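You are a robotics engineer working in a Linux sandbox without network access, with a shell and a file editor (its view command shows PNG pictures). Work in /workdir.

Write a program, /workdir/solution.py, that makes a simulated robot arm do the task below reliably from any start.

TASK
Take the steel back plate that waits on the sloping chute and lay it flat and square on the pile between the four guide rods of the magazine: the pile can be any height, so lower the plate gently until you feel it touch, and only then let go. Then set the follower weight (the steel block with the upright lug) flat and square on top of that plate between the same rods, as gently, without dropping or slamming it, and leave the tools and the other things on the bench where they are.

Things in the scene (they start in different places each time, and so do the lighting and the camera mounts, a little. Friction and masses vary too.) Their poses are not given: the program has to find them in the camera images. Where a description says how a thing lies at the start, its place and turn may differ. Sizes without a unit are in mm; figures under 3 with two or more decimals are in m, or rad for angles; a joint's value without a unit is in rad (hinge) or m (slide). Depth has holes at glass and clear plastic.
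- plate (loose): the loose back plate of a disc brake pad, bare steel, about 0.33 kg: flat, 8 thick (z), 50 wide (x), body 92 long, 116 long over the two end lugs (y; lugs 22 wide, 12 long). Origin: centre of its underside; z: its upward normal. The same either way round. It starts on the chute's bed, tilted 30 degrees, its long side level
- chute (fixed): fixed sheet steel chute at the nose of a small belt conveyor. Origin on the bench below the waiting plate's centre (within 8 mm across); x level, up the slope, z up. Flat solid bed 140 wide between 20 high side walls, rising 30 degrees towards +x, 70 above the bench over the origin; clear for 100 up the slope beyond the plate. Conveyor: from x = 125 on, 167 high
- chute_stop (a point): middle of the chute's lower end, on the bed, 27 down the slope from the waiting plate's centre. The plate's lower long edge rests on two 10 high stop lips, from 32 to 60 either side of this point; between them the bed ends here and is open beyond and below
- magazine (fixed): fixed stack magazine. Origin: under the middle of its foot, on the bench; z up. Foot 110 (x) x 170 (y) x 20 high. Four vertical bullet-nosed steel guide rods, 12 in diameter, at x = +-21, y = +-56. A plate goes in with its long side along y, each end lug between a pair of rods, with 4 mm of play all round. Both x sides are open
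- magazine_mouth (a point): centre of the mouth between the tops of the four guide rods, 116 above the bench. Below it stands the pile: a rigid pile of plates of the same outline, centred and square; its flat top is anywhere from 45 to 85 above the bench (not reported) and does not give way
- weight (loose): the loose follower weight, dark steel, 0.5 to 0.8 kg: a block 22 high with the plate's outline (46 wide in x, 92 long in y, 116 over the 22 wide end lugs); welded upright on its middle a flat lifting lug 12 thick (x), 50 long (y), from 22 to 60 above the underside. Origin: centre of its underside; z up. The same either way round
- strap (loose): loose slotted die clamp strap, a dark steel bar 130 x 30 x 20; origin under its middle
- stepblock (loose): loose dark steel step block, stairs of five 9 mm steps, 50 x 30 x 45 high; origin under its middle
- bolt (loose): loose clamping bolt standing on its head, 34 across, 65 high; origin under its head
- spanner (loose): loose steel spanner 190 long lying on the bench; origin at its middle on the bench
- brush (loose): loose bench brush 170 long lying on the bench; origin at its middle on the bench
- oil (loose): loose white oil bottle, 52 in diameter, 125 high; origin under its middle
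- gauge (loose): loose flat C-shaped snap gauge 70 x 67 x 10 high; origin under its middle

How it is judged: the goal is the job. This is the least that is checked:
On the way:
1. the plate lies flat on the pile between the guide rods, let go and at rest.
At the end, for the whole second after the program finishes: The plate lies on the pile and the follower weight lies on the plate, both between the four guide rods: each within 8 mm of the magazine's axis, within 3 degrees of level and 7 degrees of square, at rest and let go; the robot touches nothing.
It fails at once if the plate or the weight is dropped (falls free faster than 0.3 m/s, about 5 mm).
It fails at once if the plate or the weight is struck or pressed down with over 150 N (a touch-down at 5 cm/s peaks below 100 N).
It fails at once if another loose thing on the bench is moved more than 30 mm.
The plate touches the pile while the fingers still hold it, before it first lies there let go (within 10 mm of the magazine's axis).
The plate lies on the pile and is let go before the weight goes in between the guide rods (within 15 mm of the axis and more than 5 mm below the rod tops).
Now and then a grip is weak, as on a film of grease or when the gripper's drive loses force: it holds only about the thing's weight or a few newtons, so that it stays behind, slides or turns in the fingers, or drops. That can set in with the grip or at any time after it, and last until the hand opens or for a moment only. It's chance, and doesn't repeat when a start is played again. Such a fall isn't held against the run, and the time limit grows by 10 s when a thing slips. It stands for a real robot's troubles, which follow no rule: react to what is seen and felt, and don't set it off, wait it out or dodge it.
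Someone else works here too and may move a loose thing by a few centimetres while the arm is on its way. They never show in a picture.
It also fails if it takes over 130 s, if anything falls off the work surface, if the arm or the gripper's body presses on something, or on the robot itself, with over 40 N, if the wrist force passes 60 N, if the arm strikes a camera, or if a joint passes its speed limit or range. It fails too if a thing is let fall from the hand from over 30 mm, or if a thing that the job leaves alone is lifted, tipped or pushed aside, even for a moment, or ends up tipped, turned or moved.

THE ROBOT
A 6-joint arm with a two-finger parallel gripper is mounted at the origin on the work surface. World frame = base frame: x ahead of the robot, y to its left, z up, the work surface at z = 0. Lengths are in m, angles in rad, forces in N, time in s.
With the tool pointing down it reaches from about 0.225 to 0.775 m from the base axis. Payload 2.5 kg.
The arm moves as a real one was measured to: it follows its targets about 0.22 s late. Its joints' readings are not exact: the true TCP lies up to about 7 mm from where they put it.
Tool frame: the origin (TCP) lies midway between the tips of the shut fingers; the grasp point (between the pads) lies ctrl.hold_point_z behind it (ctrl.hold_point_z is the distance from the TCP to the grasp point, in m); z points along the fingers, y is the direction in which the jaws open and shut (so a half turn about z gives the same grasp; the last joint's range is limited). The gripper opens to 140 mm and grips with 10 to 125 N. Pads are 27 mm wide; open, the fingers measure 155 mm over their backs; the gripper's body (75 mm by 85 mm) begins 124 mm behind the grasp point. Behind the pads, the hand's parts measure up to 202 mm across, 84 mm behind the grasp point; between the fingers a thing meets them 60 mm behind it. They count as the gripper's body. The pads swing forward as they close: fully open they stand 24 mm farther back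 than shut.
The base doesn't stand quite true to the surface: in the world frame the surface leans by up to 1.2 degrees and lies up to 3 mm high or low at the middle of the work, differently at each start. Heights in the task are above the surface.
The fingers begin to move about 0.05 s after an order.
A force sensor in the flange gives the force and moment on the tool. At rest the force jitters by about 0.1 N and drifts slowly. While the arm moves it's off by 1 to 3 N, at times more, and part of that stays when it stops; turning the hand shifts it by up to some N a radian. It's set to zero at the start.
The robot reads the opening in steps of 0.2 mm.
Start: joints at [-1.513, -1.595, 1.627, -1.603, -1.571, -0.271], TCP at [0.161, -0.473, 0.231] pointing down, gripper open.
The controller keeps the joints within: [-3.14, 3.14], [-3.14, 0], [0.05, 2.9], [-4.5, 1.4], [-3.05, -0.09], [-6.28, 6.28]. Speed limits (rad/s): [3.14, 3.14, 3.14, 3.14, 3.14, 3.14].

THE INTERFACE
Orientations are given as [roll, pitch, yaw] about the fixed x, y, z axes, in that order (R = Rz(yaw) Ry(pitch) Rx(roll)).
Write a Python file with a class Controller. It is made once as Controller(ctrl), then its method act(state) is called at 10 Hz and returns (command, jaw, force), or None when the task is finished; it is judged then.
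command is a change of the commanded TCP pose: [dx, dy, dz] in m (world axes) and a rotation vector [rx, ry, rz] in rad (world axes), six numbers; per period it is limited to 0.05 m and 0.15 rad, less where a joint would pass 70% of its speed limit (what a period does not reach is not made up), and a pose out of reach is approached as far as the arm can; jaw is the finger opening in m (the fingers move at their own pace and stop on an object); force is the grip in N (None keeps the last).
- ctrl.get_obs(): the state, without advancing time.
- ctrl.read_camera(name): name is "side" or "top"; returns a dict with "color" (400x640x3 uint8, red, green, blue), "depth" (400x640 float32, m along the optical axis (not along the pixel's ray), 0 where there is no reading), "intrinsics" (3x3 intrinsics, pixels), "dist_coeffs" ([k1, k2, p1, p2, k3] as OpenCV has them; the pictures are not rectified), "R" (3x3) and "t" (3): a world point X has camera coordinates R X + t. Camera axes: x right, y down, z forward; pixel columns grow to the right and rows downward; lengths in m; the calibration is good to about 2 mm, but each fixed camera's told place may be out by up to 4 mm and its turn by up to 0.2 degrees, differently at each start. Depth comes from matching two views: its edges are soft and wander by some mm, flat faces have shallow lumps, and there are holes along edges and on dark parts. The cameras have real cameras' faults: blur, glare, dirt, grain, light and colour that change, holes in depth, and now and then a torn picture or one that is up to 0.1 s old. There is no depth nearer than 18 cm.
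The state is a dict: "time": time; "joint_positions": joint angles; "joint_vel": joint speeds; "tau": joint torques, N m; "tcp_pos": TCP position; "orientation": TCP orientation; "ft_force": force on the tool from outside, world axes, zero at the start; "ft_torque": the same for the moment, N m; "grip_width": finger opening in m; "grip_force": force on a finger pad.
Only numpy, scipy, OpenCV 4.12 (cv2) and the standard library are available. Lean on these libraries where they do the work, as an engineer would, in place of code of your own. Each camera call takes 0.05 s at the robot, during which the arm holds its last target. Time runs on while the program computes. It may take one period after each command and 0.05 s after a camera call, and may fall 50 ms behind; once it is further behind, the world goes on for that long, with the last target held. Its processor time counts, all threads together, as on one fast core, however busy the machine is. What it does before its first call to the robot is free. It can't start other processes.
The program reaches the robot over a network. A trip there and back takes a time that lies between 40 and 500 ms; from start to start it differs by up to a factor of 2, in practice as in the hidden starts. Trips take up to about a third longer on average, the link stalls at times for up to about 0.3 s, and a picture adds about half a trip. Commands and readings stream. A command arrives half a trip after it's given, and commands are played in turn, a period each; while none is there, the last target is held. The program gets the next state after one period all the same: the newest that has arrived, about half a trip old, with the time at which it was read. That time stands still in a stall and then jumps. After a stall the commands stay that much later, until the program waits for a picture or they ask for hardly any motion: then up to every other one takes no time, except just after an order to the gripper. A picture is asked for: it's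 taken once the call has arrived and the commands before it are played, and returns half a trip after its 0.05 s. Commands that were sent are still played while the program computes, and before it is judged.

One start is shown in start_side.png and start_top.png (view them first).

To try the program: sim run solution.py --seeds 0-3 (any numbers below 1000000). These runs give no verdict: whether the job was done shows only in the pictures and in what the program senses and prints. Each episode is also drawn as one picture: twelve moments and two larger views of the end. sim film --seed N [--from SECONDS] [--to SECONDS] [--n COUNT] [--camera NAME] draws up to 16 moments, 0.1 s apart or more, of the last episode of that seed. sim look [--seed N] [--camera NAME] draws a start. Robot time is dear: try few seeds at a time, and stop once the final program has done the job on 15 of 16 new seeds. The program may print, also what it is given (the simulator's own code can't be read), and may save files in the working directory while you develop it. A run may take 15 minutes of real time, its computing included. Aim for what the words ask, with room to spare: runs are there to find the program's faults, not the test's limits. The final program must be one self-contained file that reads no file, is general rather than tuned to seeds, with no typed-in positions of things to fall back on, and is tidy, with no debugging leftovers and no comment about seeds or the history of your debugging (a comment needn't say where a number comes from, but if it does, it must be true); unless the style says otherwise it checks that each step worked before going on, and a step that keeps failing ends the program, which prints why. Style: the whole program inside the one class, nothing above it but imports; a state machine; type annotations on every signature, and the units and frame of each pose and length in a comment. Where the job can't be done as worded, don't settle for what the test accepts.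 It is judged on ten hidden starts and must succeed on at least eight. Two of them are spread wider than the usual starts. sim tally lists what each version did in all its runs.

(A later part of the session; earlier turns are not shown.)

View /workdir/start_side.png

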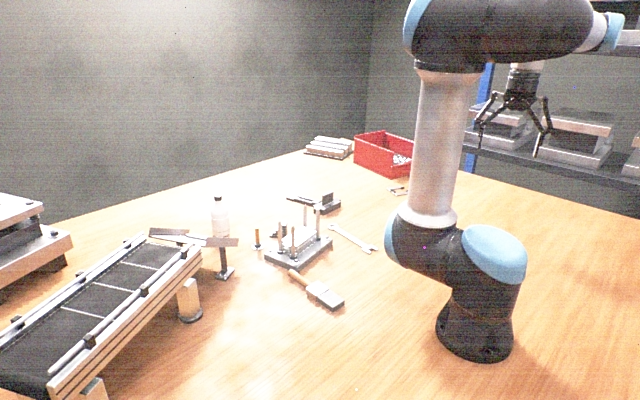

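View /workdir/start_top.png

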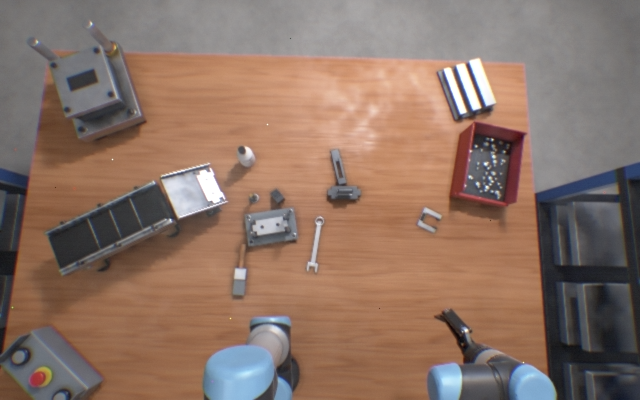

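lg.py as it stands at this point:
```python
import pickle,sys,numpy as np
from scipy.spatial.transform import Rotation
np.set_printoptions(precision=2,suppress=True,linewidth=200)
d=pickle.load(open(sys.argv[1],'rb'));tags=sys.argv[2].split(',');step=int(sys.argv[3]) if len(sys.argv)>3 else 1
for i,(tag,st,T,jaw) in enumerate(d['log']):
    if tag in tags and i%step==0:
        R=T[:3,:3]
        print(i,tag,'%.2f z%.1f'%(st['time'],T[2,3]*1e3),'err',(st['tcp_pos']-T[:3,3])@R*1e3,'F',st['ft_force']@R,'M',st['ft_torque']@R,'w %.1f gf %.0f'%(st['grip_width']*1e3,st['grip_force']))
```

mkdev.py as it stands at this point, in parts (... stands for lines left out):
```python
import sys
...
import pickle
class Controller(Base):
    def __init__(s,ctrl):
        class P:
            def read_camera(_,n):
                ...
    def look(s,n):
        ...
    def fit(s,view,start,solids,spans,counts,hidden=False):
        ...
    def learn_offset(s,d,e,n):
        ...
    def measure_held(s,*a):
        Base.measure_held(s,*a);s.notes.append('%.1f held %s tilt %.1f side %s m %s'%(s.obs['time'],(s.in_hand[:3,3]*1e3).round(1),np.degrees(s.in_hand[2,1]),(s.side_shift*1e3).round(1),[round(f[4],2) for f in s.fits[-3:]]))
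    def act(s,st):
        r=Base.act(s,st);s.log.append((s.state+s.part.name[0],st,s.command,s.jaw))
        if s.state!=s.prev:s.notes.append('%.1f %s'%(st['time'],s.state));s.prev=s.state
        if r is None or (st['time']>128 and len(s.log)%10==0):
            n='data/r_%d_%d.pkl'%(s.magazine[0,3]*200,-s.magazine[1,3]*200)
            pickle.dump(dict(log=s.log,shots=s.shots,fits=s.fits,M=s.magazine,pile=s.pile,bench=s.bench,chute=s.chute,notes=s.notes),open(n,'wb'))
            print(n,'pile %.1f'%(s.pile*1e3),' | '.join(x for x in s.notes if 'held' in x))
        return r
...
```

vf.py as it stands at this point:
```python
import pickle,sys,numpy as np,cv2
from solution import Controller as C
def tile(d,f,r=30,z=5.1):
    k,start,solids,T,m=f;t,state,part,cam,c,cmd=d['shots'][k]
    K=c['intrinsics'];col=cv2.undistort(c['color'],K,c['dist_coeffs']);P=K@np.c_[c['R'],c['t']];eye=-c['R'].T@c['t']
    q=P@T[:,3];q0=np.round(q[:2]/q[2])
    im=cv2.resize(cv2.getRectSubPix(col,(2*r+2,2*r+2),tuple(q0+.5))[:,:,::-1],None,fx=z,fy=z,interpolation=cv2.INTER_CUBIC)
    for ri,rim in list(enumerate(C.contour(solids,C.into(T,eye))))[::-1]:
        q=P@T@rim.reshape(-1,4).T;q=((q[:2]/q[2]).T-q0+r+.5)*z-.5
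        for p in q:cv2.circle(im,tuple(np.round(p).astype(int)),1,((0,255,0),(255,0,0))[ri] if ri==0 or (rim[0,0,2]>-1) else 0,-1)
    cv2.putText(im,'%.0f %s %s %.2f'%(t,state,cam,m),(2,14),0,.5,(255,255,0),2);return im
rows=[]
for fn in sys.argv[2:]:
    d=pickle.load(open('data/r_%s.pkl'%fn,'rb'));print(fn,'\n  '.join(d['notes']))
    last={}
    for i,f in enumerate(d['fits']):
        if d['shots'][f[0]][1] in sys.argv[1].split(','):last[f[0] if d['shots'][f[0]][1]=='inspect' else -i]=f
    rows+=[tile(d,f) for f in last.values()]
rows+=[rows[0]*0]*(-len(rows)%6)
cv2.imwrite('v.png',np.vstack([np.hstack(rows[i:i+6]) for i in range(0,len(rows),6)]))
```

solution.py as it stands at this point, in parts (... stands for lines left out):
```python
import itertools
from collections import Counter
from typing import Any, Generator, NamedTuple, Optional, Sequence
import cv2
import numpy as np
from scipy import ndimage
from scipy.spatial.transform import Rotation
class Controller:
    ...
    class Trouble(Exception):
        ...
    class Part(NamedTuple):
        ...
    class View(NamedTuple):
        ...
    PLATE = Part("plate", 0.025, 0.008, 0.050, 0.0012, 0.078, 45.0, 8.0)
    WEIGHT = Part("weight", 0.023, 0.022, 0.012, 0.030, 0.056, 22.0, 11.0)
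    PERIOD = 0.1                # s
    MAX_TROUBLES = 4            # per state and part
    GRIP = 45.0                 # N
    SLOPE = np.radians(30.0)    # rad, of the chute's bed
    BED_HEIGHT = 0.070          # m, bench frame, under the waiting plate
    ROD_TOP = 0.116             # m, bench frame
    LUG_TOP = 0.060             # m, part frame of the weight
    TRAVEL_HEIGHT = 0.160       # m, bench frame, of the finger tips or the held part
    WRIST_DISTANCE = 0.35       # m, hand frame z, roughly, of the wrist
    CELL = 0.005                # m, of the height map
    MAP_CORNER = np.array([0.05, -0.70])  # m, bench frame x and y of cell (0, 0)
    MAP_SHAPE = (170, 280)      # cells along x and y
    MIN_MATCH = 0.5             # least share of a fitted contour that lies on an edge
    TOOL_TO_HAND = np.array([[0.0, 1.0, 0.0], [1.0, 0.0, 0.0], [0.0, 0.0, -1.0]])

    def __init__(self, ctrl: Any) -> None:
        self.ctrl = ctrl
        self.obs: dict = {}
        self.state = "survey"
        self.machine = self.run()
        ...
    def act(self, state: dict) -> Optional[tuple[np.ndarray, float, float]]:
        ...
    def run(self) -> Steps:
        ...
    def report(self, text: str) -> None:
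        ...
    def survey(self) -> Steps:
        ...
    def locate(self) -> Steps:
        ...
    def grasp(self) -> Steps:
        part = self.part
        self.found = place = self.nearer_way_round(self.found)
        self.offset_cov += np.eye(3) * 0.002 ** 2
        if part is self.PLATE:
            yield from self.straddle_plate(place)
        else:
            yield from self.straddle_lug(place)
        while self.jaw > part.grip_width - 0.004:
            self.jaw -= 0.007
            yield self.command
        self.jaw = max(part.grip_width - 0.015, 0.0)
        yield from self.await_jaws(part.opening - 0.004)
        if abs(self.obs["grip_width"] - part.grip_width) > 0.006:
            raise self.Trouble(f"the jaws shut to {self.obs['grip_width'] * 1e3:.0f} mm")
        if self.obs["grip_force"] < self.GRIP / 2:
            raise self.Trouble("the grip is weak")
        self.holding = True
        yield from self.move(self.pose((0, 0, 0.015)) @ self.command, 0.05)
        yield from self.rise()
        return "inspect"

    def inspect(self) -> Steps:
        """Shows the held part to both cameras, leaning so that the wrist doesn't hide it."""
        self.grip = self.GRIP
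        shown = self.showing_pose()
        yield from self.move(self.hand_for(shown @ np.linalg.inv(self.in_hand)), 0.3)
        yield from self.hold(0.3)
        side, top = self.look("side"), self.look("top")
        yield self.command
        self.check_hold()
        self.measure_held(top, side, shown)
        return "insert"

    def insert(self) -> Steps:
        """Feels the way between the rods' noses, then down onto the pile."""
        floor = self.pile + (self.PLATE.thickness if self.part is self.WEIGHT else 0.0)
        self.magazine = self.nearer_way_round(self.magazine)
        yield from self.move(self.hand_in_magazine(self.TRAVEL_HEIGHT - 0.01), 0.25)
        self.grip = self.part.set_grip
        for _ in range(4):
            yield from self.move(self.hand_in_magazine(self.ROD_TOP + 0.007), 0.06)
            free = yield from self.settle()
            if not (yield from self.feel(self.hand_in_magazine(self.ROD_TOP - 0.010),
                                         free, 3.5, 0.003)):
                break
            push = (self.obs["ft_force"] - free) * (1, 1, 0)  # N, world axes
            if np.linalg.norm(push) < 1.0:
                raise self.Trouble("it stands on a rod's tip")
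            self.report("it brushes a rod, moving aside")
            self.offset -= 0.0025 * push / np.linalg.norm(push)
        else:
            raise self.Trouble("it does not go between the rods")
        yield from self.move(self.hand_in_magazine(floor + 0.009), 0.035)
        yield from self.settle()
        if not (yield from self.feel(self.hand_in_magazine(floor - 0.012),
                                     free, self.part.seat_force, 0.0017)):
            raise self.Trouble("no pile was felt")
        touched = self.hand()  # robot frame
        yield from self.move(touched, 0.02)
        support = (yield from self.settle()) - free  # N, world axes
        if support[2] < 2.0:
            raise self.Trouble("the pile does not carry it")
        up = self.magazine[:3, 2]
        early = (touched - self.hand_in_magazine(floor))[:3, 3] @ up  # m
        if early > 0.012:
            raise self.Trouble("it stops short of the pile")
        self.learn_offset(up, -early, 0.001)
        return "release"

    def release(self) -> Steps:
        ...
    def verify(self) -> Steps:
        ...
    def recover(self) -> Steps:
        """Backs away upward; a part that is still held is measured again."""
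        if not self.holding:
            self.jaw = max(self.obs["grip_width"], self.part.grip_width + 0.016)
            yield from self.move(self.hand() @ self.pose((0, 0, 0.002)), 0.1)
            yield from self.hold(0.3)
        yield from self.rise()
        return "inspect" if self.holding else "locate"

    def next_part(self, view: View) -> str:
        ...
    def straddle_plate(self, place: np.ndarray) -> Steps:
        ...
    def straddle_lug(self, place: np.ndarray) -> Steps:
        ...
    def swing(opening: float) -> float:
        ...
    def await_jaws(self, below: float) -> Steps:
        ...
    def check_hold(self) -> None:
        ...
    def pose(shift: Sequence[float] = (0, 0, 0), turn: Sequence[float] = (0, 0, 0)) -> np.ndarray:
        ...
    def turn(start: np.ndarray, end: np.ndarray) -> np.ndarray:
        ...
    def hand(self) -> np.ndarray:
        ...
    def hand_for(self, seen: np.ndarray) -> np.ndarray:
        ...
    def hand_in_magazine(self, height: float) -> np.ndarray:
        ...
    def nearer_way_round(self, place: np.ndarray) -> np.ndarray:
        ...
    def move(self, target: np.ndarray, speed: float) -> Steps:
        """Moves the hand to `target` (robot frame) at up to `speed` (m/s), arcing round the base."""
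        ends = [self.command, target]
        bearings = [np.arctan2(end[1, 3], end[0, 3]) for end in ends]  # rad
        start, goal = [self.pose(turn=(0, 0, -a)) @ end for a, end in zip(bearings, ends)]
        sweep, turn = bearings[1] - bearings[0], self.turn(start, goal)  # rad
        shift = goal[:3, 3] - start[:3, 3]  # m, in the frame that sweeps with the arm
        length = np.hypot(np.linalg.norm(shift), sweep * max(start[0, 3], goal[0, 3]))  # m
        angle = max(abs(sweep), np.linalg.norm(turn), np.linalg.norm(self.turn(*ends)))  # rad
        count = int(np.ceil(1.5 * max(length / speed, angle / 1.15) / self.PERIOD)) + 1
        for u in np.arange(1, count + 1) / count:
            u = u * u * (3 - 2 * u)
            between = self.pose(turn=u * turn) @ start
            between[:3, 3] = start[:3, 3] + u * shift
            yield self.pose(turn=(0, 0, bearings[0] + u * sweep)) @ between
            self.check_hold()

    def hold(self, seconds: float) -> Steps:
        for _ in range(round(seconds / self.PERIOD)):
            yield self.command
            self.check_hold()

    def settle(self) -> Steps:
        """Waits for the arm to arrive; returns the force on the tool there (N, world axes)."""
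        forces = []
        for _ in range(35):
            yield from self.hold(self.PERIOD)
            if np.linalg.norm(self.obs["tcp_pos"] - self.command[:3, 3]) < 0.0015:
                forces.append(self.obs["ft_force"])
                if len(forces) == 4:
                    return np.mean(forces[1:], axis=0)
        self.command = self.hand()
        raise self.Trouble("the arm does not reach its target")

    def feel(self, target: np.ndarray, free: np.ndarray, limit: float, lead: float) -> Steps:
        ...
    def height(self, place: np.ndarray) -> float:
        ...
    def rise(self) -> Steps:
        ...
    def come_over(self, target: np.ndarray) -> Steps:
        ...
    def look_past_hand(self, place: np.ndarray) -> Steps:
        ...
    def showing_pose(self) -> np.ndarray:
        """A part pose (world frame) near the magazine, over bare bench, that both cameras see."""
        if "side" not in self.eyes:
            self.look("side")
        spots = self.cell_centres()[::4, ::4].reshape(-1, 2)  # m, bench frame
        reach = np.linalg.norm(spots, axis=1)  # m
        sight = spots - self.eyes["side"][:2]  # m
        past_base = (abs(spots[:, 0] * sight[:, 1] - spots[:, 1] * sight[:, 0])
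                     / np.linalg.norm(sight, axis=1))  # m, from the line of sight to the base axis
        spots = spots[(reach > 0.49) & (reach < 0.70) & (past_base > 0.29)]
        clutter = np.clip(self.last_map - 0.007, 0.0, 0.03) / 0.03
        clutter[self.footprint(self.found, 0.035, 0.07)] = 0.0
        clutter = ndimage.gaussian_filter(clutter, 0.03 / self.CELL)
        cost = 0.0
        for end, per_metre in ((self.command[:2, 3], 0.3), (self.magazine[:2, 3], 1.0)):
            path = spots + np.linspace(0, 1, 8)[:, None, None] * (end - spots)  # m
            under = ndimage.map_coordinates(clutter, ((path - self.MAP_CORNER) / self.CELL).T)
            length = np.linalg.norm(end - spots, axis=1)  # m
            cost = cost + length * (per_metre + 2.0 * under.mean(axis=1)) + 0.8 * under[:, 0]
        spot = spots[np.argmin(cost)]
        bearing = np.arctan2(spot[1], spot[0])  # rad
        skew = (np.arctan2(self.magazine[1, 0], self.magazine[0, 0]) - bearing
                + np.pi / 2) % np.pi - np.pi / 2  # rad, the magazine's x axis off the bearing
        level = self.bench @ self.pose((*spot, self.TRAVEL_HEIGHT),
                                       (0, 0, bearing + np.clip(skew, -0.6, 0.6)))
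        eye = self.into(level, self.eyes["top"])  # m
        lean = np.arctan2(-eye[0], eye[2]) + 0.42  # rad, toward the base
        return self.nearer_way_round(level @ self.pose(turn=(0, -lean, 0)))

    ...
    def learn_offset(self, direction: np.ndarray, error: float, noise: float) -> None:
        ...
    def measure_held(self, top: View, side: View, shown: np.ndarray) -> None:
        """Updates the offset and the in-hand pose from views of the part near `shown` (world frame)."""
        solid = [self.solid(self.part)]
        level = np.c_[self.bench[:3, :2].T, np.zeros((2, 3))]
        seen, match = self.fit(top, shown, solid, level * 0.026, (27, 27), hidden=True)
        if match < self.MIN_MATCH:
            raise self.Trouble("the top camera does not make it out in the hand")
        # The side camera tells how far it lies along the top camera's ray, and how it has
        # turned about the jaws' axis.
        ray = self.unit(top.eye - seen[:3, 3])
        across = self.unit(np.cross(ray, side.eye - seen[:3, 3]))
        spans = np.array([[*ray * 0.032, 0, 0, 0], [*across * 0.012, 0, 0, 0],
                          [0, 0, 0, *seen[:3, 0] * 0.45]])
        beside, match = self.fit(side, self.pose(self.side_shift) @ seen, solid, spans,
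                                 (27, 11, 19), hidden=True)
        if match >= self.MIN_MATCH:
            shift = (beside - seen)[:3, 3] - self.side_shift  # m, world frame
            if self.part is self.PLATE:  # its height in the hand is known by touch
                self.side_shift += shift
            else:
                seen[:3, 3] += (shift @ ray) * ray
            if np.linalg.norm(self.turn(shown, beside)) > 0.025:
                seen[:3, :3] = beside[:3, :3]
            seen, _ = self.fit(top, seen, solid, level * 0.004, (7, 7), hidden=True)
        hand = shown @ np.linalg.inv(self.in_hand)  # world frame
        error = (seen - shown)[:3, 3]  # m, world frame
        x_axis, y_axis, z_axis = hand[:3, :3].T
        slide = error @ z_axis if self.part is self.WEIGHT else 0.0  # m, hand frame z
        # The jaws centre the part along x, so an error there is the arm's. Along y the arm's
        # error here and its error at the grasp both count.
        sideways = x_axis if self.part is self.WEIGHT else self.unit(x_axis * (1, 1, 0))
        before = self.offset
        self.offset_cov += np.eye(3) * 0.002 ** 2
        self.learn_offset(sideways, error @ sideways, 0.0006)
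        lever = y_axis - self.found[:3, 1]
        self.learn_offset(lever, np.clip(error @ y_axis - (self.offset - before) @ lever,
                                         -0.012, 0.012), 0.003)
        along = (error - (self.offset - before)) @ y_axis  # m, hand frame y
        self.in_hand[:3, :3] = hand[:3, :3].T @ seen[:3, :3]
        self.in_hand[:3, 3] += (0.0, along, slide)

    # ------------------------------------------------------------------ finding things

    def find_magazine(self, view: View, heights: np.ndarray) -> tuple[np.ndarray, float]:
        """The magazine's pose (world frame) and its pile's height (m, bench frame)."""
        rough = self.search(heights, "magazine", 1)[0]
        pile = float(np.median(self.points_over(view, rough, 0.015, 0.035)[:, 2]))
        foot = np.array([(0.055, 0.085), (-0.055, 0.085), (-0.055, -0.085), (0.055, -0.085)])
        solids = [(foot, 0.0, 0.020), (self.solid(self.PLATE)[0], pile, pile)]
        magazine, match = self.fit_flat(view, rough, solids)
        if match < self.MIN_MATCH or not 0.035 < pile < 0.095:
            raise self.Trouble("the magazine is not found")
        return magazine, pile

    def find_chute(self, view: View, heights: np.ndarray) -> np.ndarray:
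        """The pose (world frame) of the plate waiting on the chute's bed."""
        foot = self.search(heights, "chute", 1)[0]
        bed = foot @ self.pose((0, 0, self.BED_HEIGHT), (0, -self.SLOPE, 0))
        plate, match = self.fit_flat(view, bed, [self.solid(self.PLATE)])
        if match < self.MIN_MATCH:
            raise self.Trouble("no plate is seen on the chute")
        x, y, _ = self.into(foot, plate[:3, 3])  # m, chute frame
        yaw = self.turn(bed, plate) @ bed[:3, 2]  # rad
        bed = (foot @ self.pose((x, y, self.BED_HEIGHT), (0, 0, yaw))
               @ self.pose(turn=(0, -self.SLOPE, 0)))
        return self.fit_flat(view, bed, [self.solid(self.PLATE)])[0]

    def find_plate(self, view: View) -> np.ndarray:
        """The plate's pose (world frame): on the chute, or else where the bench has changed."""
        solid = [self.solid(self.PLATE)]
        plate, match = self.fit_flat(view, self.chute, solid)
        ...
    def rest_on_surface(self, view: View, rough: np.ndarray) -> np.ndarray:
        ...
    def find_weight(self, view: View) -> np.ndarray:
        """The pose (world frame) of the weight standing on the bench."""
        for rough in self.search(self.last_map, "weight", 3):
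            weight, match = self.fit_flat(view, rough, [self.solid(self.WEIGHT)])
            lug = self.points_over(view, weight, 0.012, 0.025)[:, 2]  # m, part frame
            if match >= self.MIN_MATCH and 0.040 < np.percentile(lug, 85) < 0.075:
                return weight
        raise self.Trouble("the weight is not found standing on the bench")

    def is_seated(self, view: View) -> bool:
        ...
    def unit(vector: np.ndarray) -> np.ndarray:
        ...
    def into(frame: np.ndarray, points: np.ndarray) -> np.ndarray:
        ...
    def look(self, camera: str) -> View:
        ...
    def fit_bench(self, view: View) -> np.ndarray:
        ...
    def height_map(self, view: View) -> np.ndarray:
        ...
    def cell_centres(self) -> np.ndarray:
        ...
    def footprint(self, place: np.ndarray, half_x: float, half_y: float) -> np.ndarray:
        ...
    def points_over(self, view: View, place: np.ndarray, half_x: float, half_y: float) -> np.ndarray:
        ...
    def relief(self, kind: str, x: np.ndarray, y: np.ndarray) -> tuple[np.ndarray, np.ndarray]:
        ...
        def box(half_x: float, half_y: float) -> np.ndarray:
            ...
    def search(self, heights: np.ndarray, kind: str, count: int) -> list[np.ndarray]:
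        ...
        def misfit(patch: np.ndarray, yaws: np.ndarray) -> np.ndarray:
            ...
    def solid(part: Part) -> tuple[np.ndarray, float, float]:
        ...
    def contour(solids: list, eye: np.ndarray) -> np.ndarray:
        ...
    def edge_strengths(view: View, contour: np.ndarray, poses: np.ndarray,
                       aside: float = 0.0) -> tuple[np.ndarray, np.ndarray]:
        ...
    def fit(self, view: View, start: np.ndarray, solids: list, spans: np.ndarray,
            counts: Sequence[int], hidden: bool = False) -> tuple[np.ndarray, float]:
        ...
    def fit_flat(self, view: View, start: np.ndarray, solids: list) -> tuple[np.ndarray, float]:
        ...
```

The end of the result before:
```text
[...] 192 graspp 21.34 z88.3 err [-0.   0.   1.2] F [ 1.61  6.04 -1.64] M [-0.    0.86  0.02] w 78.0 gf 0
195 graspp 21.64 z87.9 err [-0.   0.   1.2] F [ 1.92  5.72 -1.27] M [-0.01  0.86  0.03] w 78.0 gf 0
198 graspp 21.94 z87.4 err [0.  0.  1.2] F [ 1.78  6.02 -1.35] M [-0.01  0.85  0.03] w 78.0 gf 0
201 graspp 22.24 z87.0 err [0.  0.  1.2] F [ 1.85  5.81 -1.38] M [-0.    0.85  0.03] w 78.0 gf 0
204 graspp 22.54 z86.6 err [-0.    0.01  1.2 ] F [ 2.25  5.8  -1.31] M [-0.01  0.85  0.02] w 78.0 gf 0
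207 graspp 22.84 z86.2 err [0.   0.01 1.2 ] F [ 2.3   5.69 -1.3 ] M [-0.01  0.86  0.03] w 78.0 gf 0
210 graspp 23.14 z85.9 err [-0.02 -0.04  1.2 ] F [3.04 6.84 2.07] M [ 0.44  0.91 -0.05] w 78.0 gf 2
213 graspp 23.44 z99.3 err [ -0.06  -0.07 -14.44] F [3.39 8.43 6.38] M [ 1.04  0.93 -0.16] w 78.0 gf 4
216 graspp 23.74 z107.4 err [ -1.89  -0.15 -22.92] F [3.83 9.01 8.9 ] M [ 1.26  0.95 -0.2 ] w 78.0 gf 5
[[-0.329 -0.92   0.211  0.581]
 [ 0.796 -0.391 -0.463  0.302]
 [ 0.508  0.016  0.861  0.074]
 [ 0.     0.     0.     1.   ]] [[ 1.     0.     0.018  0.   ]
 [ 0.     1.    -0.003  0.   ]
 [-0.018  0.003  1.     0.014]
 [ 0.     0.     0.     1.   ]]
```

```bash
cd /workdir; python3 - <<'E'
import pickle,numpy as np
from solution import *
np.set_printoptions(precision=2,suppress=True)
d=pickle.load(open('/workdir/data/r_116_11.pkl','rb'));c=Controller(None)
for i in (60,100,200,300):
    c.obs=d['log'][i][1];print(np.degrees(c.turn(d['log'][i][2],c.hand())),np.degrees(c.turn(d['chute'],c.hand())),c.obs['joint_positions'])
for tag,st,T,j in d['log'][:560]:
    pass
# slope of bed from depth
for sh in d['shots'][:3]:
    class F:
        def read_camera(s,n):return sh[4]
    c.ctrl=F();v=c.look('top');p=c.points_over(v,d['chute']@c.pose((.075,0,0)),.04,.05);print(np.linalg.lstsq(np.c_[p[:,:2],np.ones(len(p))],p[:,2],rcond=None)[0]*1e3)
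import cv2
im=np.mean([s[4]['color'] for s in d['shots'][:2]],0).astype(np.uint8)
cv2.imwrite('v.png',cv2.resize(im[170:240,160:230,::-1],None,fx=12,fy=12,interpolation=cv2.INTER_LANCZOS4))
E
```

View /workdir/v.png

```text
[ -6.17   0.5  -12.32] [ -6.17   0.5  -12.32] [ 0.02 -1.23  1.42 -1.63 -1.15 -3.32]
[ -5.54   3.29 -11.62] [ -5.54   3.29 -11.62] [ 0.04 -1.12  1.51 -1.78 -1.13 -3.31]
[ -5.54   3.29 -11.62] [ -5.54   3.29 -11.62] [ 0.06 -1.14  1.5  -1.77 -1.13 -3.29]
[ -5.54   3.29 -11.62] [ -5.54   3.29 -11.62] [ 0.13 -1.17  1.47 -1.73 -1.12 -3.22]
[ -64.48 -114.57   -1.61]
[-34.65 -16.99   0.29]
[ -89.06 -105.31   -1.11]
```

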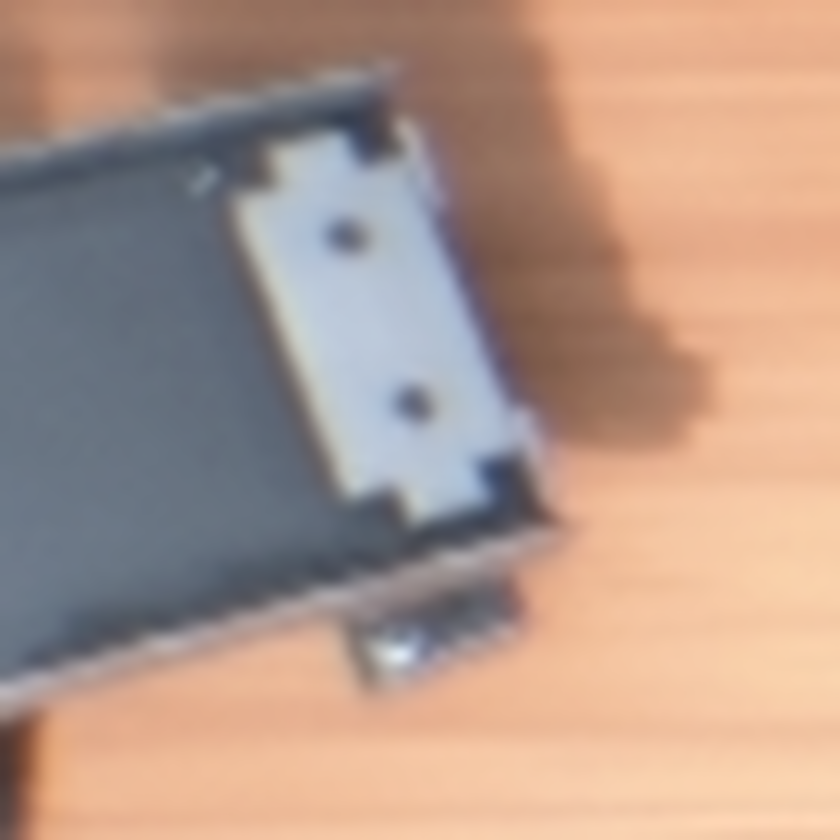

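```bash
cd /workdir; python3 - <<'E'
s=open('solution.py').read()
def rep(a,b,new):
    global s
    i=s.index(a);j=s.index(b,i);s=s[:i]+new+s[j:]
def sub(a,b):
    global s
    assert s.count(a)==1,a
    s=s.replace(a,b)
rep("        ends = [self.command, target]","    def hold(",'''        start = self.command
        # Radius (m), bearing (rad) and height (m) of both ends, robot frame.
        first, last = [np.array([np.hypot(x, y), np.arctan2(y, x), z])
                       for x, y, z in (start[:3, 3], target[:3, 3])]
        turn, sweep = self.turn(start, target), abs(last[1] - first[1])  # rad
        length = np.linalg.norm((last - first) * (1, max(first[0], last[0]), 1))  # m
        angle = np.linalg.norm(turn)  # rad
        seconds = 1.5 * max(length / speed, max(angle, sweep) / 1.2, (angle + sweep) / 1.9)
        count = int(np.ceil(seconds / self.PERIOD)) + 1
        for u in np.arange(1, count + 1) / count:
            u = u * u * (3 - 2 * u)
            radius, bearing, z = first + u * (last - first)
            between = self.pose(turn=u * turn) @ start
            between[:3, 3] = radius * np.cos(bearing), radius * np.sin(bearing), z
            yield between
            self.check_hold()

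''')
sub('''            if np.linalg.norm(self.obs["tcp_pos"] - self.command[:3, 3]) < 0.0015:
''','''            if (np.linalg.norm(self.obs["tcp_pos"] - self.command[:3, 3]) < 0.002
                    and np.linalg.norm(self.turn(self.hand(), self.command)) < 0.012):
''')
sub('''    def settle(self) -> Steps:
        """Waits for the arm to arrive; returns the force on the tool there (N, world axes)."""''',
'''    def settle(self, samples: int = 3) -> Steps:
        """Waits for the arm to arrive; returns the mean force on the tool there (N, world axes)."""''')
sub('''                if len(forces) == 4:
                    return np.mean(forces[1:], axis=0)''','''                if len(forces) == samples:
                    return np.mean(forces, axis=0)''')
sub('''        yield from self.hold(0.3)
        side, top''','''        yield from self.settle(1)
        side, top''')
rep("        cost = 0.0\n","        for end, per_metre",'''        # The part's x axis keeps to the magazine's, but points roughly away from the base.
        bearings = np.arctan2(spots[:, 1], spots[:, 0])  # rad
        skews = (np.arctan2(self.magazine[1, 0], self.magazine[0, 0]) - bearings
                 + np.pi / 2) % np.pi - np.pi / 2  # rad
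        yaws = bearings + np.clip(skews, -0.6, 0.6)  # rad
        to_eye = self.eyes["top"][:2] - spots  # m; along the part, the hand would hide an end
        cost = 3.0 * np.maximum(abs(to_eye[:, 1] * np.cos(yaws) - to_eye[:, 0] * np.sin(yaws)) - 0.15, 0)
''')
rep("        spot = spots[np.argmin(cost)]","        eye = self.into(level",'''        best = np.argmin(cost)
        level = self.bench @ self.pose((*spots[best], self.TRAVEL_HEIGHT), (0, 0, yaws[best]))
''')
rep("        # The side camera tells how far","    # ------------------------------------------------------------------ finding",'''        hand = shown @ np.linalg.inv(self.in_hand)  # world frame
        x_axis, y_axis, z_axis = hand[:3, :3].T
        ray = self.unit(top.eye - seen[:3, 3])
        rise, turn = self.measure_slip(side, seen, ray)
        seen = self.pose(rise * ray + seen[:3, 3], turn) @ self.pose(-seen[:3, 3]) @ seen
        seen, _ = self.fit(top, seen, solid, level * 0.004, (7, 7), hidden=True)
        slide = rise * (ray @ z_axis)  # m, hand frame z
        error = (seen - shown)[:3, 3] - slide * z_axis  # m, world frame
        # The jaws centre the part along x, so an error there is the arm's. Along y the arm's
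        # error here and its error at the grasp both count.
        sideways = self.unit(x_axis * (1, 1, 0))
        before = self.offset
        self.offset_cov += self.DRIFT
        if self.part is self.PLATE:
            self.learn_offset(sideways, error @ sideways, 0.0006)
            lever = y_axis - self.found[:3, 1]
            self.learn_offset(lever, np.clip(error @ y_axis - (self.offset - before) @ lever,
                                             -0.012, 0.012), 0.003)
        else:
            self.learn_offset(sideways, error @ sideways, 0.002)
        self.in_hand[:3, :3] = hand[:3, :3].T @ seen[:3, :3]
        self.in_hand[:3, 3] += (0.0, (error - (self.offset - before)) @ y_axis, slide)

    def measure_slip(self, side: View, seen: np.ndarray, ray: np.ndarray) -> tuple[float, np.ndarray]:
        """What the side camera clearly adds to the top camera's `seen` (world frame).

        Returns the part's shift along the top camera's `ray` (m) and its turn about the jaws'
        axis (rad, world axes).
        """
        solid = [self.solid(self.part)]
        start = self.pose(self.side_shift) @ seen
        across = self.unit(np.cross(ray, side.eye - seen[:3, 3]))
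        spans = np.array([[*ray * 0.032, 0, 0, 0], [*across * 0.012, 0, 0, 0],
                          [0, 0, 0, *seen[:3, 0] * 0.45]])
        beside, match = self.fit(side, start, solid, spans[:2], (27, 11), hidden=True)
        turned, turned_match = self.fit(side, start, solid, spans, (27, 11, 19), hidden=True)
        if turned_match > max(match + 0.15, 0.75):
            beside, match = turned, turned_match
        if match < 0.6:
            return 0.0, np.zeros(3)
        shift = (beside - start)[:3, 3]  # m, world frame
        if self.part is self.PLATE:  # it can't slide far, so it shows how the cameras differ
            self.side_shift = self.side_shift + shift
        slid = self.part is self.WEIGHT and shift @ ray < -0.007
        return shift @ ray if slid else 0.0, self.turn(start, beside)

''')
sub("        self.offset_cov += np.eye(3) * 0.002 ** 2\n        if part","        self.offset_cov += self.DRIFT\n        if part")
sub("    TOOL_TO_HAND =","    DRIFT = np.eye(3) * 0.002 ** 2  # m^2, how the offset changes from place to place\n    TOOL_TO_HAND =")
sub("if match >= self.MIN_MATCH and 0.040","if match >= 0.35 and 0.040")
sub("floor - 0.012","floor - 0.018")
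open('solution.py','w').write(s)
E
sed -i 's/s.fits\[-3:\]/s.fits[-4:]/' mkdev.py
python3 - <<'E'
s=open('/workdir/mkdev.py').read()
s=s.replace("    def act(s,st):","    def measure_slip(s,side,seen,ray):\n        sh=s.side_shift.copy();r=Base.measure_slip(s,side,seen,ray);a,b=s.fits[-2:];s.notes.append('held-side rise %.1f tiltfit %.1f'%((a[3]-a[1])[:3,3]@ray*1e3,np.degrees(s.turn(b[1],b[3])@seen[:3,0])));return r\n    def act(s,st):")
s=s.replace("if 'held' in x)","if 'held' in x),'pile-err',[x.split(']')[1].split()[0] for x in s.notes if 'learn' in x and ' 1.  ]' in x])")
open('/workdir/mkdev.py','w').write(s)
E
python3 mkdev.py; sim run dev.py --seeds 1,2,4,5,6,7 2>&1 | grep -v drawn
```

```text
seed 1: stopped at 0.00 s: the program stopped with an error, or used up its computing time (0.0 s)
  peaks (forces smoothed over 0.04 s; joint_speed as a share of its limit): {'wrist_N': 0.0, 'joint_speed': 0.0}
  printed:
    Traceback (most recent call last):
      File "/workdir/dev.py", line 834
        print(n,'pile %.1f'%(s.pile*1e3),' | '.join(x for x in s.notes if 'held' in x),'pile-err',[x.split(']')[1].split()[0] for x in s.notes if 'learn' in x and ' 1.  ]' in x]))
                                                                                                                                                                                  ^
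    SyntaxError: unmatched ')'
seed 2: stopped at 0.00 s: the program stopped with an error, or used up its computing time (0.0 s)
  peaks (forces smoothed over 0.04 s; joint_speed as a share of its limit): {'wrist_N': 0.0, 'joint_speed': 0.0}
  printed:
    Traceback (most recent call last):
      File "/workdir/dev.py", line 834
        print(n,'pile %.1f'%(s.pile*1e3),' | '.join(x for x in s.notes if 'held' in x),'pile-err',[x.split(']')[1].split()[0] for x in s.notes if 'learn' in x and ' 1.  ]' in x]))
                                                                                                                                                                                  ^
    SyntaxError: unmatched ')'
seed 4: stopped at 0.00 s: the program stopped with an error, or used up its computing time (0.0 s)
  peaks (forces smoothed over 0.04 s; joint_speed as a share of its limit): {'wrist_N': 0.0, 'joint_speed': 0.0}
  printed:
    Traceback (most recent call last):
      File "/workdir/dev.py", line 834
        print(n,'pile %.1f'%(s.pile*1e3),' | '.join(x for x in s.notes if 'held' in x),'pile-err',[x.split(']')[1].split()[0] for x in s.notes if 'learn' in x and ' 1.  ]' in x]))
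                                                                                                                                                                                  ^
    SyntaxError: unmatched ')'
seed 5: stopped at 0.00 s: the program stopped with an error, or used up its computing time (0.0 s)
  peaks (forces smoothed over 0.04 s; joint_speed as a share of its limit): {'wrist_N': 0.0, 'joint_speed': 0.0}
  printed:
    Traceback (most recent call last):
      File "/workdir/dev.py", line 834
        print(n,'pile %.1f'%(s.pile*1e3),' | '.join(x for x in s.notes if 'held' in x),'pile-err',[x.split(']')[1].split()[0] for x in s.notes if 'learn' in x and ' 1.  ]' in x]))
                                                                                                                                                                                  ^
    SyntaxError: unmatched ')'
seed 6: stopped at 0.00 s: the program stopped with an error, or used up its computing time (0.0 s)
  peaks (forces smoothed over 0.04 s; joint_speed as a share of its limit): {'wrist_N': 0.0, 'joint_speed': 0.0}
  printed:
    Traceback (most recent call last):
      File "/workdir/dev.py", line 834
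        print(n,'pile %.1f'%(s.pile*1e3),' | '.join(x for x in s.notes if 'held' in x),'pile-err',[x.split(']')[1].split()[0] for x in s.notes if 'learn' in x and ' 1.  ]' in x]))
                                                                                                                                                                                  ^
    SyntaxError: unmatched ')'
seed 7: stopped at 0.00 s: the program stopped with an error, or used up its computing time (0.0 s)
  peaks (forces smoothed over 0.04 s; joint_speed as a share of its limit): {'wrist_N': 0.0, 'joint_speed': 0.0}
  printed:
    Traceback (most recent call last):
      File "/workdir/dev.py", line 834
        print(n,'pile %.1f'%(s.pile*1e3),' | '.join(x for x in s.notes if 'held' in x),'pile-err',[x.split(']')[1].split()[0] for x in s.notes if 'learn' in x and ' 1.  ]' in x]))
                                                                                                                                                                                  ^
    SyntaxError: unmatched ')'
6 run
```

```bash
cd /workdir; sed -i "s/in x\]))/in x])/" mkdev.py; python3 mkdev.py; python3 -c "import dev" && sim run dev.py --seeds 1,2,4,5,6,7 2>&1 | grep -v drawn
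```

```text
seed 1: ran (71.55 s, 0.3 s of it while the program computed)
  peaks (forces smoothed over 0.04 s; joint_speed as a share of its limit): {'wrist_N': 18.68, 'joint_speed': 0.48}
  printed:
      69.8 s  done weight: the plate and the weight lie on the pile
    data/r_116_11.pkl pile 51.1 held-side rise -3.7 tiltfit -3.6 | 20.7 held [ 0.  -6.2  0.7] tilt -0.0 side [-2.1 -1.7 -4.1] m [0.92, 0.77, 0.79, 1.0] | held-side rise -1.5 tiltfit -1.4 | 52.6 held [  0.    3.4 -30. ] tilt -0.0 side [-2.1 -1.7 -4.1] m [0.89, 0.71, 0.81, 0.88] pile-err ['-1.8', '1.8']
seed 2: ran (68.27 s, 0.35 s of it while the program computed)
  peaks (forces smoothed over 0.04 s; joint_speed as a share of its limit): {'wrist_N': 30.23, 'joint_speed': 0.49}
  printed:
      66.5 s  done weight: the plate and the weight lie on the pile
    data/r_112_6.pkl pile 83.2 held-side rise -11.7 tiltfit 4.3 | 20.8 held [ 0.  -2.6  0.7] tilt 0.0 side [  5.9   2.7 -10.3] m [1.0, 0.65, 0.65, 1.0] | held-side rise 2.8 tiltfit -3.6 | 51.9 held [  0.   -0.3 -30. ] tilt 0.0 side [  5.9   2.7 -10.3] m [0.96, 0.63, 0.77, 0.96] pile-err ['-0.1', '-0.3']
seed 4: ran (59.52 s, 0.39 s of it while the program computed)
  peaks (forces smoothed over 0.04 s; joint_speed as a share of its limit): {'wrist_N': 24.74, 'joint_speed': 0.43}
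  printed:
      57.9 s  done weight: the plate and the weight lie on the pile
    data/r_123_-14.pkl pile 83.5 held-side rise -5.5 tiltfit 1.8 | 17.0 held [0.  1.8 0.7] tilt 0.0 side [ 2.8  2.3 -5. ] m [0.83, 0.85, 0.86, 0.83] | held-side rise 2.8 tiltfit 1.4 | 44.5 held [  0.   -1.3 -30. ] tilt 0.0 side [ 2.8  2.3 -5. ] m [0.74, 0.81, 0.81, 0.74] pile-err ['-2.2', '-0.8']
seed 5: ran (65.08 s, 0.33 s of it while the program computed)
  peaks (forces smoothed over 0.04 s; joint_speed as a share of its limit): {'wrist_N': 18.24, 'joint_speed': 0.53}
  printed:
      63.4 s  done weight: the plate and the weight lie on the pile
    data/r_130_42.pkl pile 60.4 held-side rise -2.5 tiltfit -1.4 | 18.7 held [0.  0.7 0.7] tilt 0.0 side [-0.2 -0.6 -2.5] m [0.69, 0.92, 0.92, 0.69] | held-side rise 2.2 tiltfit 1.8 | 48.3 held [  0.    2.3 -30. ] tilt 0.0 side [-0.2 -0.6 -2.5] m [0.87, 0.67, 0.75, 0.87] pile-err ['-3.2', '-1.2']
seed 6: ran (66.85 s, 0.29 s of it while the program computed)
  peaks (forces smoothed over 0.04 s; joint_speed as a share of its limit): {'wrist_N': 17.42, 'joint_speed': 0.46}
  printed:
      65.2 s  done weight: the plate and the weight lie on the pile
    data/r_105_47.pkl pile 46.2 held-side rise 0.9 tiltfit 16.1 | 18.8 held [ 0.  -2.6  0.7] tilt -0.0 side [2.9 2.4 1.3] m [1.0, 0.6, 0.68, 1.0] | held-side rise -0.6 tiltfit -2.1 | 49.4 held [  0.    0.5 -30. ] tilt -0.0 side [2.9 2.4 1.3] m [0.93, 0.86, 0.86, 0.93] pile-err ['-1.4', '-0.3']
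seed 7: ran (55.28 s, 0.38 s of it while the program computed)
  peaks (forces smoothed over 0.04 s; joint_speed as a share of its limit): {'wrist_N': 26.06, 'joint_speed': 0.51}
  printed:
      53.7 s  done weight: the plate and the weight lie on the pile
    data/r_113_25.pkl pile 84.0 held-side rise -5.2 tiltfit 30.8 | 17.1 held [0.  7.8 0.7] tilt -0.0 side [ 7.   6.2 -3.1] m [0.77, 0.65, 0.64, 0.83] | held-side rise 4.6 tiltfit 12.9 | 44.0 held [  0.    2.7 -30. ] tilt 12.8 side [ 7.   6.2 -3.1] m [0.96, 0.78, 0.96, 0.95] pile-err ['-2.7', '-10.0']
6 run
```

```bash
cd /workdir; sed -i "s/last\[f\[0\] if d\['shots'\]\[f\[0\]\]\[1\]=='inspect' else -i\]=f/last[f[0] if d['shots'][f[0]][1]=='inspect' and d['shots'][f[0]][3]=='top' else -i]=f/" vf.py; python3 vf.py inspect 113_25 105_47 112_6 116_11 130_42 >/dev/null; python3 lg.py data/r_113_25.pkl insertw,releasew 2 | tail -22
```

View /workdir/v.png

```text
426 insertw 47.73 z153.3 err [ 0.23 -0.64  2.38] F [-0.46  2.08 -4.8 ] M [0.91 0.01 0.  ] w 10.3 gf 45
428 insertw 47.93 z152.3 err [ 0.23 -0.64  2.38] F [ 0.17  1.8  -4.61] M [ 0.91  0.01 -0.  ] w 10.3 gf 45
430 insertw 48.13 z151.3 err [ 0.22 -0.64  2.39] F [ 0.05  1.75 -4.71] M [ 0.91 -0.   -0.  ] w 10.3 gf 45
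432 insertw 48.33 z150.3 err [ 0.23 -0.64  2.38] F [-0.01  1.66 -5.18] M [ 0.91  0.01 -0.01] w 10.3 gf 45
434 insertw 48.53 z149.3 err [ 0.23 -0.64  2.39] F [-0.42  1.86 -5.1 ] M [ 0.9   0.01 -0.  ] w 10.3 gf 45
436 insertw 48.73 z148.3 err [ 0.23 -0.64  2.38] F [-0.38  1.56 -4.66] M [0.91 0.01 0.  ] w 10.3 gf 45
438 insertw 48.93 z147.3 err [ 0.23 -0.64  2.38] F [ 0.18  2.07 -4.41] M [ 0.92  0.01 -0.01] w 10.3 gf 45
440 insertw 49.13 z146.3 err [ 0.23 -0.64  2.38] F [-0.1   2.07 -4.45] M [ 0.91  0.01 -0.01] w 10.3 gf 45
442 insertw 49.33 z145.3 err [ 0.23 -0.64  2.38] F [-0.15  1.88 -4.7 ] M [0.9  0.01 0.  ] w 10.3 gf 45
444 insertw 49.53 z144.3 err [ 0.23 -0.64  2.38] F [ 0.03  1.92 -4.87] M [ 0.91  0.   -0.01] w 10.3 gf 45
446 insertw 49.73 z143.3 err [ 0.23 -0.64  2.38] F [-0.47  2.   -4.64] M [0.91 0.02 0.  ] w 10.3 gf 45
448 insertw 49.93 z143.3 err [ 0.23 -0.42  1.4 ] F [-0.3   2.33 -4.64] M [ 0.92  0.02 -0.02] w 10.3 gf 45
450 insertw 50.13 z140.8 err [ 0.23 -0.75  2.86] F [-0.05  2.55 -4.3 ] M [ 0.92  0.02 -0.  ] w 10.3 gf 45
452 insertw 50.33 z138.3 err [ 0.24 -1.15  4.6 ] F [-0.2   2.31 -4.28] M [ 0.93  0.02 -0.01] w 10.3 gf 45
454 insertw 50.53 z138.3 err [ 0.22 -0.99  3.93] F [-0.01  1.84 -4.01] M [ 0.9   0.02 -0.  ] w 10.3 gf 45
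456 insertw 50.73 z138.3 err [ 0.11 -0.5   1.83] F [ 0.95 -0.85  2.48] M [ 0.25 -0.29 -0.05] w 10.3 gf 46
458 insertw 50.93 z138.8 err [-0.06 -0.07  0.48] F [ 1.83 -2.54  7.72] M [-0.04 -0.6  -0.1 ] w 10.3 gf 47
460 insertw 51.13 z139.2 err [-0.04  0.05 -0.18] F [ 2.06 -3.3   9.41] M [-0.24 -0.68 -0.09] w 10.3 gf 47
462 insertw 51.33 z139.2 err [-0.08  0.07 -0.16] F [ 1.89 -3.07  9.18] M [-0.19 -0.66 -0.11] w 10.3 gf 47
464 releasew 51.53 z139.2 err [-0.07  0.    0.17] F [ 1.68 -2.5   6.57] M [-0.05 -0.54 -0.08] w 10.3 gf 46
466 releasew 51.73 z139.2 err [-0.09 -0.07  0.39] F [ 1.32 -2.35  5.92] M [-0.05 -0.5  -0.08] w 10.3 gf 46
468 releasew 51.93 z156.1 err [  0.02   3.73 -16.4 ] F [0.03 0.79 0.55] M [ 0.47 -0.   -0.  ] w 28.0 gf 0
```

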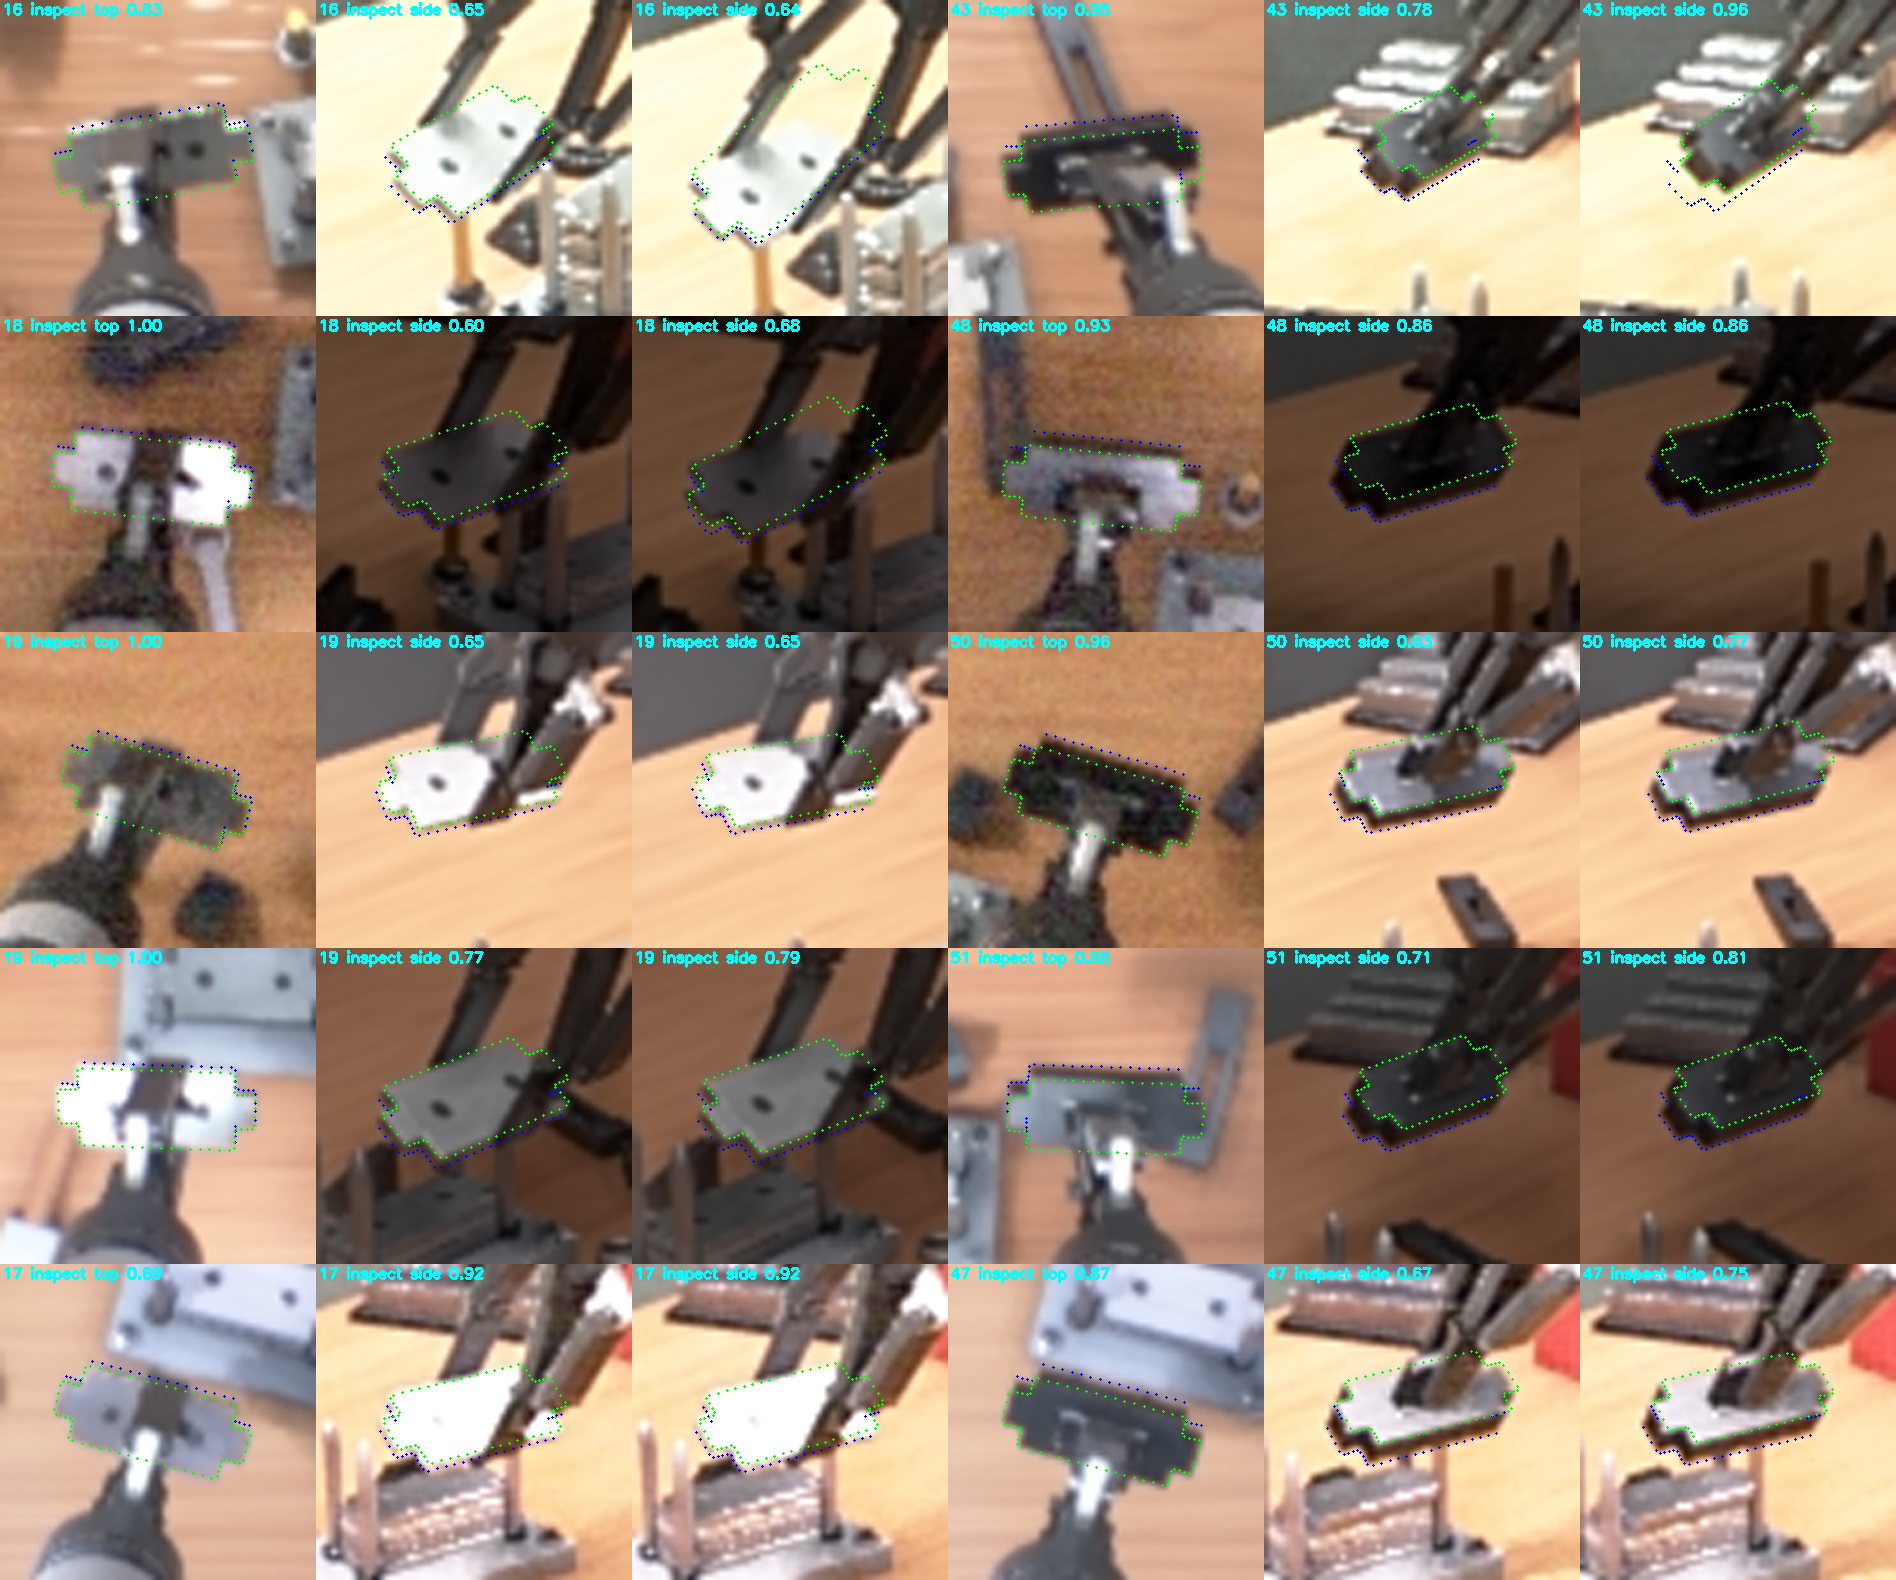

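```bash
cd /workdir; cat > dt.py <<'E'
import pickle,glob,numpy as np
from solution import *
np.set_printoptions(precision=1,suppress=True,linewidth=200)
for fn in sorted(glob.glob('data/r_*')):
    d=pickle.load(open(fn,'rb'));c=Controller(None);seen=set()
    for k,start,solids,T,m in d['fits']:
        sh=d['shots'][k]
        if sh[1]!='inspect' or sh[3]!='top' or k in seen:continue
        seen.add(k)
        class F:
            def read_camera(s,n):return sh[4]
        c.ctrl=F();v=c.look('top');th=solids[0][2];p=c.into(T,v.cloud)-(0,0,th);o=[]
        for lo,hi in((.022,.045),(.03,.052)):
          e=[]
          for sg in(-1,1):
            q=p[(abs(p[:,0])<.017)&(p[:,1]*sg>lo)&(p[:,1]*sg<hi)&(abs(p[:,2])<.04)]
            e+=[np.median(q[:,2])*1e3,len(q)]
          o.append(np.array(e))
        # touchdown
        L=[l for l in d['log'] if l[0]=='insert'+sh[2][0]];R=L[-1][2][:3,:3]
        i0=[i for i,l in enumerate(L) if l[2][2,3]-L[-1][2][2,3]>.012][-1]
        dF=np.array([(l[1]['ft_force']-L[i0][1]['ft_force'])@R for l in L[-14:]]);dM=np.array([(l[1]['ft_torque']-L[i0][1]['ft_torque'])@R for l in L[-14:]])
        k=dF[:,2]>5
        print(fn[7:],sh[2],*o,'Fz',dF[k,2][::2],'y',((dM[k,0]-.3*dF[k,1])/dF[k,2]*1e3)[::2].round())
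E
python3 dt.py
```

```text
102_22.pkl plate [-5.5 97.   0.5 65. ] [-7.1 83.  -3.5 72. ] Fz [ 6.3 10.5 14.8 18.9] y [-33. -19. -14.  -8.]
102_22.pkl weight [-0.4 69.  -1.1 94. ] [-2.4 72.  -2.3 83. ] Fz [ 6.   9.4 12.6 14.7 16.7] y [57. 48. 46. 46. 44.]
105_47.pkl plate [-2.1 83.  -3.7 75. ] [-4.8 69.  -6.5 59. ] Fz [ 6.  10.7 15.5 16.3] y [23. 19.  4.  4.]
105_47.pkl weight [-2.  84.  -0.1 89. ] [-3.6 74.  -2.  81. ] Fz [ 5.5 10.8 16.8 21.4 20.8] y [30. 13.  4. -1.  3.]
112_6.pkl plate [-4.7 81.  -5.8 30. ] [-6.9 67.  -7.2 39. ] Fz [ 5.9 10.5 15.6 18.7] y [-3. -5.  3. -2.]
112_6.pkl weight [-1.6 95.  -2.1 90. ] [-3.2 75.  -4.2 79. ] Fz [ 6.4 11.9 18.  23. ] y [21. 12.  8. 13.]
113_25.pkl plate [-2.3 54.  -6.  78. ] [-4.7 59.  -8.5 62. ] Fz [ 6.  10.7 16.2 14.4] y [-17.  -7. -10. -13.]
113_25.pkl weight [-2.1 94.  -0.5 62. ] [-4.7 80.  -3.2 62. ] Fz [ 7.2 12.4 14.1 13.9] y [16. 27. 26. 24.]
116_11.pkl plate [-0.3 86.  -1.8 86. ] [-3.9 74.  -8.  67. ] Fz [ 6.  11.  15.5 19. ] y [15. 10.  7.  5.]
116_11.pkl weight [-5.4 93.  -3.6 84. ] [-8.3 74.  -4.7 75. ] Fz [ 6.2 10.9 16.6 21.8 23.7] y [-17. -25. -17. -13. -11.]
123_-14.pkl plate [-6.1 86.  -6.2 39. ] [-10.5  68.   -7.7  48. ] Fz [ 5.4  9.8 14.6 13.4] y [-43. -22. -10. -13.]
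123_-14.pkl weight [-2.5 88.  -5.  72. ] [-3.4 76.  -6.8 61. ] Fz [ 7.1 12.1 16.8 20.5] y [-11.   0.  -1.  -2.]
130_42.pkl plate [-2.4 72.  -5.6 78. ] [-4.7 58.  -7.4 66. ] Fz [ 5.2  9.1 12.  14.5] y [10.  4. -4. -5.]
130_42.pkl weight [-0.2 99.  -2.4 91. ] [-3.3 79.  -5.4 79. ] Fz [ 6.   9.8 14.4 18.6 19.8] y [-20.  -8. -11.  -5.  -5.]
138_23.pkl plate [-6.1 83.  -1.6 70. ] [-8.  68.  -4.7 61. ] Fz [ 5.2  6.7  8.6  9.7 10.9 11.1] y [60. 52. 52. 42. 43. 42.]
138_23.pkl weight [-4.4 94.  -4.2 75. ] [-8.  77.  -5.3 67. ] Fz [ 8.5  8.7  8.7 10.3 12.5 15.5 16.5] y [42. 39. 43. 41. 41. 43. 39.]
```

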